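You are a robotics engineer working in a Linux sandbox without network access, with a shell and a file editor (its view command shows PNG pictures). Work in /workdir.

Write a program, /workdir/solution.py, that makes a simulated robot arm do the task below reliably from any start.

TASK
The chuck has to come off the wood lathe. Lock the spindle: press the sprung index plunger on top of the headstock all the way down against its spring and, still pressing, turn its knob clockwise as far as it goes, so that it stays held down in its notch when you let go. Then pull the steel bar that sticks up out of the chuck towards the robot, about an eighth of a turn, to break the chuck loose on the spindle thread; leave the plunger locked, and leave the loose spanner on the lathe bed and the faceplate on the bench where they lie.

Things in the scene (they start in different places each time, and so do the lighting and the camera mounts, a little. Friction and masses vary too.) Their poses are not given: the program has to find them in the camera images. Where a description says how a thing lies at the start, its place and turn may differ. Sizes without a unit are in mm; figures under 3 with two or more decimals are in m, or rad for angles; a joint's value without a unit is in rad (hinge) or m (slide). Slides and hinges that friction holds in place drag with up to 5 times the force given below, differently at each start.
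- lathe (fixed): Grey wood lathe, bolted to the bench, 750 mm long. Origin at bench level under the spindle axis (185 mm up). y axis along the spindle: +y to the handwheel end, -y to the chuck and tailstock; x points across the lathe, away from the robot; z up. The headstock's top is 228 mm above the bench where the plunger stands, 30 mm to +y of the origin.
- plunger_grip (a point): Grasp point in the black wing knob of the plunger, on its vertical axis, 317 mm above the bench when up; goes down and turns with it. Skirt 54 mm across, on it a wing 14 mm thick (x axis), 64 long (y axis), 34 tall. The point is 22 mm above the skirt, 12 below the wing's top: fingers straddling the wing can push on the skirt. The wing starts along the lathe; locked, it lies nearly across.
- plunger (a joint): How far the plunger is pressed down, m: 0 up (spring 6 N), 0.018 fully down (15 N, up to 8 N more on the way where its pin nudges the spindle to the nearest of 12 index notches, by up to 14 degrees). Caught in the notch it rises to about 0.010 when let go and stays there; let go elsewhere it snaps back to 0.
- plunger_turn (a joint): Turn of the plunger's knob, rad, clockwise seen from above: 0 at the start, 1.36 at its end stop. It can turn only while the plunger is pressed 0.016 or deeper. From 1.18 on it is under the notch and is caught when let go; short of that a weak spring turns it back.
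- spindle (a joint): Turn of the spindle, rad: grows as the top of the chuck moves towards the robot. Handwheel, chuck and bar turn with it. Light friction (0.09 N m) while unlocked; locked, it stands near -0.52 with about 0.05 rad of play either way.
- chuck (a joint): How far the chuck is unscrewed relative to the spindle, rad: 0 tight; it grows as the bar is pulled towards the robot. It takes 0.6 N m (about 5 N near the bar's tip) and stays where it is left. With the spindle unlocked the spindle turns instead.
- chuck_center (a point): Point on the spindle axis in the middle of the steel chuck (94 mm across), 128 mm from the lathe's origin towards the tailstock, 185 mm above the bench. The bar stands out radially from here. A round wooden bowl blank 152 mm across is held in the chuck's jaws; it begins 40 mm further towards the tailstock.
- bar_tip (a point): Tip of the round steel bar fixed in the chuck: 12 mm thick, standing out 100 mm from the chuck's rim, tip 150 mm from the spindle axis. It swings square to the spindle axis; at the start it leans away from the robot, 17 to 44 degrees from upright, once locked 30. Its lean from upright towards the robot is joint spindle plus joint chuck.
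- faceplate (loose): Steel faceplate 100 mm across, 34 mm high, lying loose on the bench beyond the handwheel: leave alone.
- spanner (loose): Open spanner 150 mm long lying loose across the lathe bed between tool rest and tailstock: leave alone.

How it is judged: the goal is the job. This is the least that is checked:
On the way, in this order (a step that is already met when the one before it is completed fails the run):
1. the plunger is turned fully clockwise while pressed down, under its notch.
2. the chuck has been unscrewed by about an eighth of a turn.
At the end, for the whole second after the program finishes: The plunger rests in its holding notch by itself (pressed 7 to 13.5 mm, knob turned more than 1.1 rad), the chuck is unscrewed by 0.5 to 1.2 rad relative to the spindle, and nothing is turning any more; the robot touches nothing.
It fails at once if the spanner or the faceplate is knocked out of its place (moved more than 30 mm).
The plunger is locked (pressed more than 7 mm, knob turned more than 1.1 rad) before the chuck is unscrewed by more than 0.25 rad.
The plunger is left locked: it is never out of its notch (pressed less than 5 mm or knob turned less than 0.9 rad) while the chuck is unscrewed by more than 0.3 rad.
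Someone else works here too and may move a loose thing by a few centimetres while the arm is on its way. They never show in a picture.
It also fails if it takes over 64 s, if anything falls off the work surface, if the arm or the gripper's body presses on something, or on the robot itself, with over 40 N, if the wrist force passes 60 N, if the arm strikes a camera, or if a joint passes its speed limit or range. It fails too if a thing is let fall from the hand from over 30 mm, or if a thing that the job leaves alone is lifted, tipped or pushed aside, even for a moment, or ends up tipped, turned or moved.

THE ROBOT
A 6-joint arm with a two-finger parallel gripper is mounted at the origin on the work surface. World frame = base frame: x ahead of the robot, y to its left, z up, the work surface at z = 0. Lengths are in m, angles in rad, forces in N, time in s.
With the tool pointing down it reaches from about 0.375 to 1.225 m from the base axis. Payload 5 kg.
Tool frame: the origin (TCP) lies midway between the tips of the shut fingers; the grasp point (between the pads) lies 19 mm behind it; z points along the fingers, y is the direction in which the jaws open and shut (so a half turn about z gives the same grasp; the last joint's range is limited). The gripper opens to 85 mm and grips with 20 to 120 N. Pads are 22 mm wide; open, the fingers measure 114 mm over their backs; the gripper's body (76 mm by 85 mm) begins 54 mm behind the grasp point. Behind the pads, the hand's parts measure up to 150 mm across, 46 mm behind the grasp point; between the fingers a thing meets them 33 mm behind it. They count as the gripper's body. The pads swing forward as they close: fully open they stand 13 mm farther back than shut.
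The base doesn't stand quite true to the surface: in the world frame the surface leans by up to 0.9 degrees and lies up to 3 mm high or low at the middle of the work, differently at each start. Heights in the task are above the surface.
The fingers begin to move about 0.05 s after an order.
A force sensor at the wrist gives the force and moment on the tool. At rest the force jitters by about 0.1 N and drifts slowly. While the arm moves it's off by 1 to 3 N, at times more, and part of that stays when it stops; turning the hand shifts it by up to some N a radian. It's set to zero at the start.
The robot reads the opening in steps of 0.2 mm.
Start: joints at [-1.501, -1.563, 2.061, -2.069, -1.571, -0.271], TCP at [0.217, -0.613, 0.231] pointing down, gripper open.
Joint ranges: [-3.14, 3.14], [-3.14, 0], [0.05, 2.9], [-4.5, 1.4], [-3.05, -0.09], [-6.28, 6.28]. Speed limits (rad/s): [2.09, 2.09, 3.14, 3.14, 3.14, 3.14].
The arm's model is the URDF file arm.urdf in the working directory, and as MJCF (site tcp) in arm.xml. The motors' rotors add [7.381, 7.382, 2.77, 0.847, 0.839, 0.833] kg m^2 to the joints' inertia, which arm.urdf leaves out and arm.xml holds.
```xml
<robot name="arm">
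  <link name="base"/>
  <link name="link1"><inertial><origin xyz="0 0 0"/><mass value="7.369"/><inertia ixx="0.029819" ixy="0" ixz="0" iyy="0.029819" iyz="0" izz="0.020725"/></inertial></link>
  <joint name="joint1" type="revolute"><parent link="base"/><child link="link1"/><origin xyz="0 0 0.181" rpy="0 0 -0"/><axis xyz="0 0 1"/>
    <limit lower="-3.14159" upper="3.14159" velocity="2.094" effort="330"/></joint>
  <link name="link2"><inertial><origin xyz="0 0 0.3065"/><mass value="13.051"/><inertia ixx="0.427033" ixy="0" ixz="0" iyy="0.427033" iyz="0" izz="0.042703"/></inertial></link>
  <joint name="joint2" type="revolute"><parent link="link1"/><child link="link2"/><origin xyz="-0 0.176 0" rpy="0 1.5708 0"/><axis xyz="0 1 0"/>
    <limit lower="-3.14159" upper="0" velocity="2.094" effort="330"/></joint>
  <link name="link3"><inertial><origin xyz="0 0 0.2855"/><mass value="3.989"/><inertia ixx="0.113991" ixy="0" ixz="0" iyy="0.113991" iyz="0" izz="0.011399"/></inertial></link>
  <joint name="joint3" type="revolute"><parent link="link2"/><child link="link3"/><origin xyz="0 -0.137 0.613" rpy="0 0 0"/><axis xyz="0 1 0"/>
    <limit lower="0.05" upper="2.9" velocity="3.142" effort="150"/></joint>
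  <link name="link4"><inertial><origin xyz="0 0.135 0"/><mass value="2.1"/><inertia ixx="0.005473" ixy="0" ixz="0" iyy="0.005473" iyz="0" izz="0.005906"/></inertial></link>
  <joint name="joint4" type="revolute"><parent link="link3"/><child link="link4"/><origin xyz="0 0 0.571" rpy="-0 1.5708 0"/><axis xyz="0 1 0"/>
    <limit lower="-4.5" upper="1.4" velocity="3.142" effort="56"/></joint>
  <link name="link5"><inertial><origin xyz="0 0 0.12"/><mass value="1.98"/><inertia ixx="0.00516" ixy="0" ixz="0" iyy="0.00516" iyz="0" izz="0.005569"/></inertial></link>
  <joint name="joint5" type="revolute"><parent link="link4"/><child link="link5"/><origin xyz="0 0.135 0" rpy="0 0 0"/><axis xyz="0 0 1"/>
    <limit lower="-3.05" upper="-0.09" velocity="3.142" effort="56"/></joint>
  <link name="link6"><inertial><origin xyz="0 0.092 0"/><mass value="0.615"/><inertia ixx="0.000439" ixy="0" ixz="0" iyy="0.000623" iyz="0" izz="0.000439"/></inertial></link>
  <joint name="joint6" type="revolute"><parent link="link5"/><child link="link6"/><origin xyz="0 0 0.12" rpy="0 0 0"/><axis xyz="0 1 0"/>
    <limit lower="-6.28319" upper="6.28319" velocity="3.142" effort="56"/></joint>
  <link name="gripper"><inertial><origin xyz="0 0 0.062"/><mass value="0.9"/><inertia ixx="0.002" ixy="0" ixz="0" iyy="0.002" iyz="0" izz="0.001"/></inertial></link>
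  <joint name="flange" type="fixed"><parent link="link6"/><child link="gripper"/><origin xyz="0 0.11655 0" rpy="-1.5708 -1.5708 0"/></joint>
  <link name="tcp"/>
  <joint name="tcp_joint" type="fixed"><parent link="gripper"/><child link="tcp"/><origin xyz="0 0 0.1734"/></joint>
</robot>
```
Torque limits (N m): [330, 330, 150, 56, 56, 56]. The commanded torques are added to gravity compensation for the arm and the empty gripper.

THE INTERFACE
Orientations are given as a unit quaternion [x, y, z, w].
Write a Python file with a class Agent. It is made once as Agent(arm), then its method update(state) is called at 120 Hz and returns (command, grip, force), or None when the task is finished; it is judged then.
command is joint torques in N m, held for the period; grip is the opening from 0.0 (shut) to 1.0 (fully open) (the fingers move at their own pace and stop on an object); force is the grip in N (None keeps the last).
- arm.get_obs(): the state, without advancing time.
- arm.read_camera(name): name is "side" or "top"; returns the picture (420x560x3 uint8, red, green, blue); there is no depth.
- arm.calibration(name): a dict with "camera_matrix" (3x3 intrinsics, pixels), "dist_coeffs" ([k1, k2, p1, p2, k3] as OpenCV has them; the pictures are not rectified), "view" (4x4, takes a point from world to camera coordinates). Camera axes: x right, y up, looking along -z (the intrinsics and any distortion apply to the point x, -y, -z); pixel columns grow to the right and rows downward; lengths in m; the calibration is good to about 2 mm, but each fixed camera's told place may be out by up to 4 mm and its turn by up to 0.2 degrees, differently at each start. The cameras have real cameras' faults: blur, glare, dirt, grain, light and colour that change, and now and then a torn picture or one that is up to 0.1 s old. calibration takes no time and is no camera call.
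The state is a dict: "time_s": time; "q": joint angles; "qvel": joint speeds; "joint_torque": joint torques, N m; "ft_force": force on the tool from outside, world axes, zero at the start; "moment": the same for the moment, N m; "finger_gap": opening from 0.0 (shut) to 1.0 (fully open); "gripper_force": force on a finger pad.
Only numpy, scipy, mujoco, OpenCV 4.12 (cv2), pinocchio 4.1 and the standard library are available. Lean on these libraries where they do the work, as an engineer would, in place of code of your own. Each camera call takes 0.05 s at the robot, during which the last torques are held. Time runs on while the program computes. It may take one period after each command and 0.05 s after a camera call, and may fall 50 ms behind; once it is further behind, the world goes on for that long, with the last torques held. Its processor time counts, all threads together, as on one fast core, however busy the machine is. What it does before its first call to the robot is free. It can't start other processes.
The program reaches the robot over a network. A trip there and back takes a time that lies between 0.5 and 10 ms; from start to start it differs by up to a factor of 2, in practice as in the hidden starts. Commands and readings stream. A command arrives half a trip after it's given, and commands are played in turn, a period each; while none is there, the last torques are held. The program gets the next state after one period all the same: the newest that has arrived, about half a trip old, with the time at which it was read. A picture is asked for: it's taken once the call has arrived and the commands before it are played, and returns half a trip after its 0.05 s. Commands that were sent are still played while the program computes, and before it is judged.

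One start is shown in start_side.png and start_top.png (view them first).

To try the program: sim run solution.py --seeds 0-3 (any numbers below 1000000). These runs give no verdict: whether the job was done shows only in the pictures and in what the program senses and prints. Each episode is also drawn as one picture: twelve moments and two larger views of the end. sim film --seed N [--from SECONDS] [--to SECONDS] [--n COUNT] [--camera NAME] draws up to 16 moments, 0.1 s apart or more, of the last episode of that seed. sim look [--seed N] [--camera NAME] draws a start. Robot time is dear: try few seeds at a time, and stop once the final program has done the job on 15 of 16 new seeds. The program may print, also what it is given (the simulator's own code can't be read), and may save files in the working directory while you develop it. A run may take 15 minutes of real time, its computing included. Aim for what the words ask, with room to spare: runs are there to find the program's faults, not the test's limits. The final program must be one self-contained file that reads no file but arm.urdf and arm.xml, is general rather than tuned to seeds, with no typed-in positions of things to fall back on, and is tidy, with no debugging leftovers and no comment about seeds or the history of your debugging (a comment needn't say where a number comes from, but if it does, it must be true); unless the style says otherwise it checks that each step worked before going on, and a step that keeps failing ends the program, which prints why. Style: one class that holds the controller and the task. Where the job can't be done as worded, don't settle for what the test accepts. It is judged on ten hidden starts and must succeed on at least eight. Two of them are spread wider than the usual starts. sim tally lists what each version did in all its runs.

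View /workdir/start_side.png

View /workdir/start_top.png

```bash
cd /workdir; ls -la; cat arm.xml; sim --help; nproc
```

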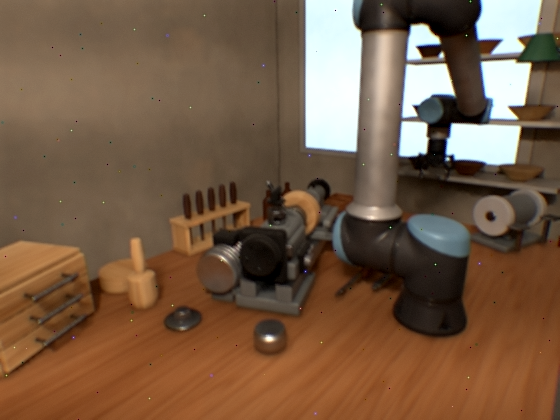

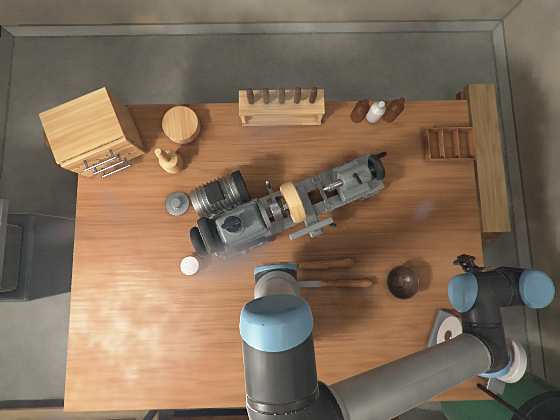

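```text
total 680
drwxr-xr-x  3 agent agent   4096 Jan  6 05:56 .
drwxr-xr-x 23 root  root    4096 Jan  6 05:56 ..
-rw-r--r--  1 agent agent   2861 Jan  1  1970 arm.urdf
-rw-r--r--  1 agent agent   1916 Jan  1  1970 arm.xml
drwxr-xr-x  2 agent agent   4096 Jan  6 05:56 pics
-rw-r--r--  1 agent agent 292247 Jan  1  1970 start_side.png
-rw-r--r--  1 agent agent 380149 Jan  1  1970 start_top.png
<mujoco model="arm">
  <compiler angle="radian" eulerseq="XYZ"/>
  <worldbody>
    <body name="link1" pos="0 0 0.181" euler="0 0 -0">
      <joint name="joint1" axis="0 0 1" range="-3.14159 3.14159" armature="7.38"/>
      <inertial pos="0 0 0" mass="7.369" fullinertia="0.029819 0.029819 0.020725 0 0 0"/>
      <body name="link2" pos="-0 0.176 0" euler="0 1.5708 0">
        <joint name="joint2" axis="0 1 0" range="-3.14159 0" armature="7.38"/>
        <inertial pos="0 0 0.3065" mass="13.051" fullinertia="0.427033 0.427033 0.042703 0 0 0"/>
        <body name="link3" pos="0 -0.137 0.613" euler="0 0 0">
          <joint name="joint3" axis="0 1 0" range="0.05 2.9" armature="2.77"/>
          <inertial pos="0 0 0.2855" mass="3.989" fullinertia="0.113991 0.113991 0.011399 0 0 0"/>
          <body name="link4" pos="0 0 0.571" euler="-0 1.5708 0">
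            <joint name="joint4" axis="0 1 0" range="-4.5 1.4" armature="0.847"/>
            <inertial pos="0 0.135 0" mass="2.1" fullinertia="0.005473 0.005473 0.005906 0 0 0"/>
            <body name="link5" pos="0 0.135 0" euler="0 0 0">
              <joint name="joint5" axis="0 0 1" range="-3.05 -0.09" armature="0.839"/>
              <inertial pos="0 0 0.12" mass="1.98" fullinertia="0.00516 0.00516 0.005569 0 0 0"/>
              <body name="link6" pos="0 0 0.12" euler="0 0 0">
                <joint name="joint6" axis="0 1 0" range="-6.28319 6.28319" armature="0.833"/>
                <inertial pos="0 0.092 0" mass="0.615" fullinertia="0.000439 0.000623 0.000439 0 0 0"/>
                <body name="gripper" pos="0 0.11655 0" euler="-1.5708 -1.5708 0">
                  <inertial pos="0 0 0.062" mass="0.9" diaginertia="0.002 0.002 0.001"/>
                  <site name="tcp" pos="0 0 0.1734"/>
                </body>
              </body>
            </body>
          </body>
        </body>
      </body>
    </body>
  </worldbody>
</mujoco>usage: sim [-h] {run,look,film,tally} ...

positional arguments:
  {run,look,film,tally}

options:
  -h, --help            show this help message and exit
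4
```

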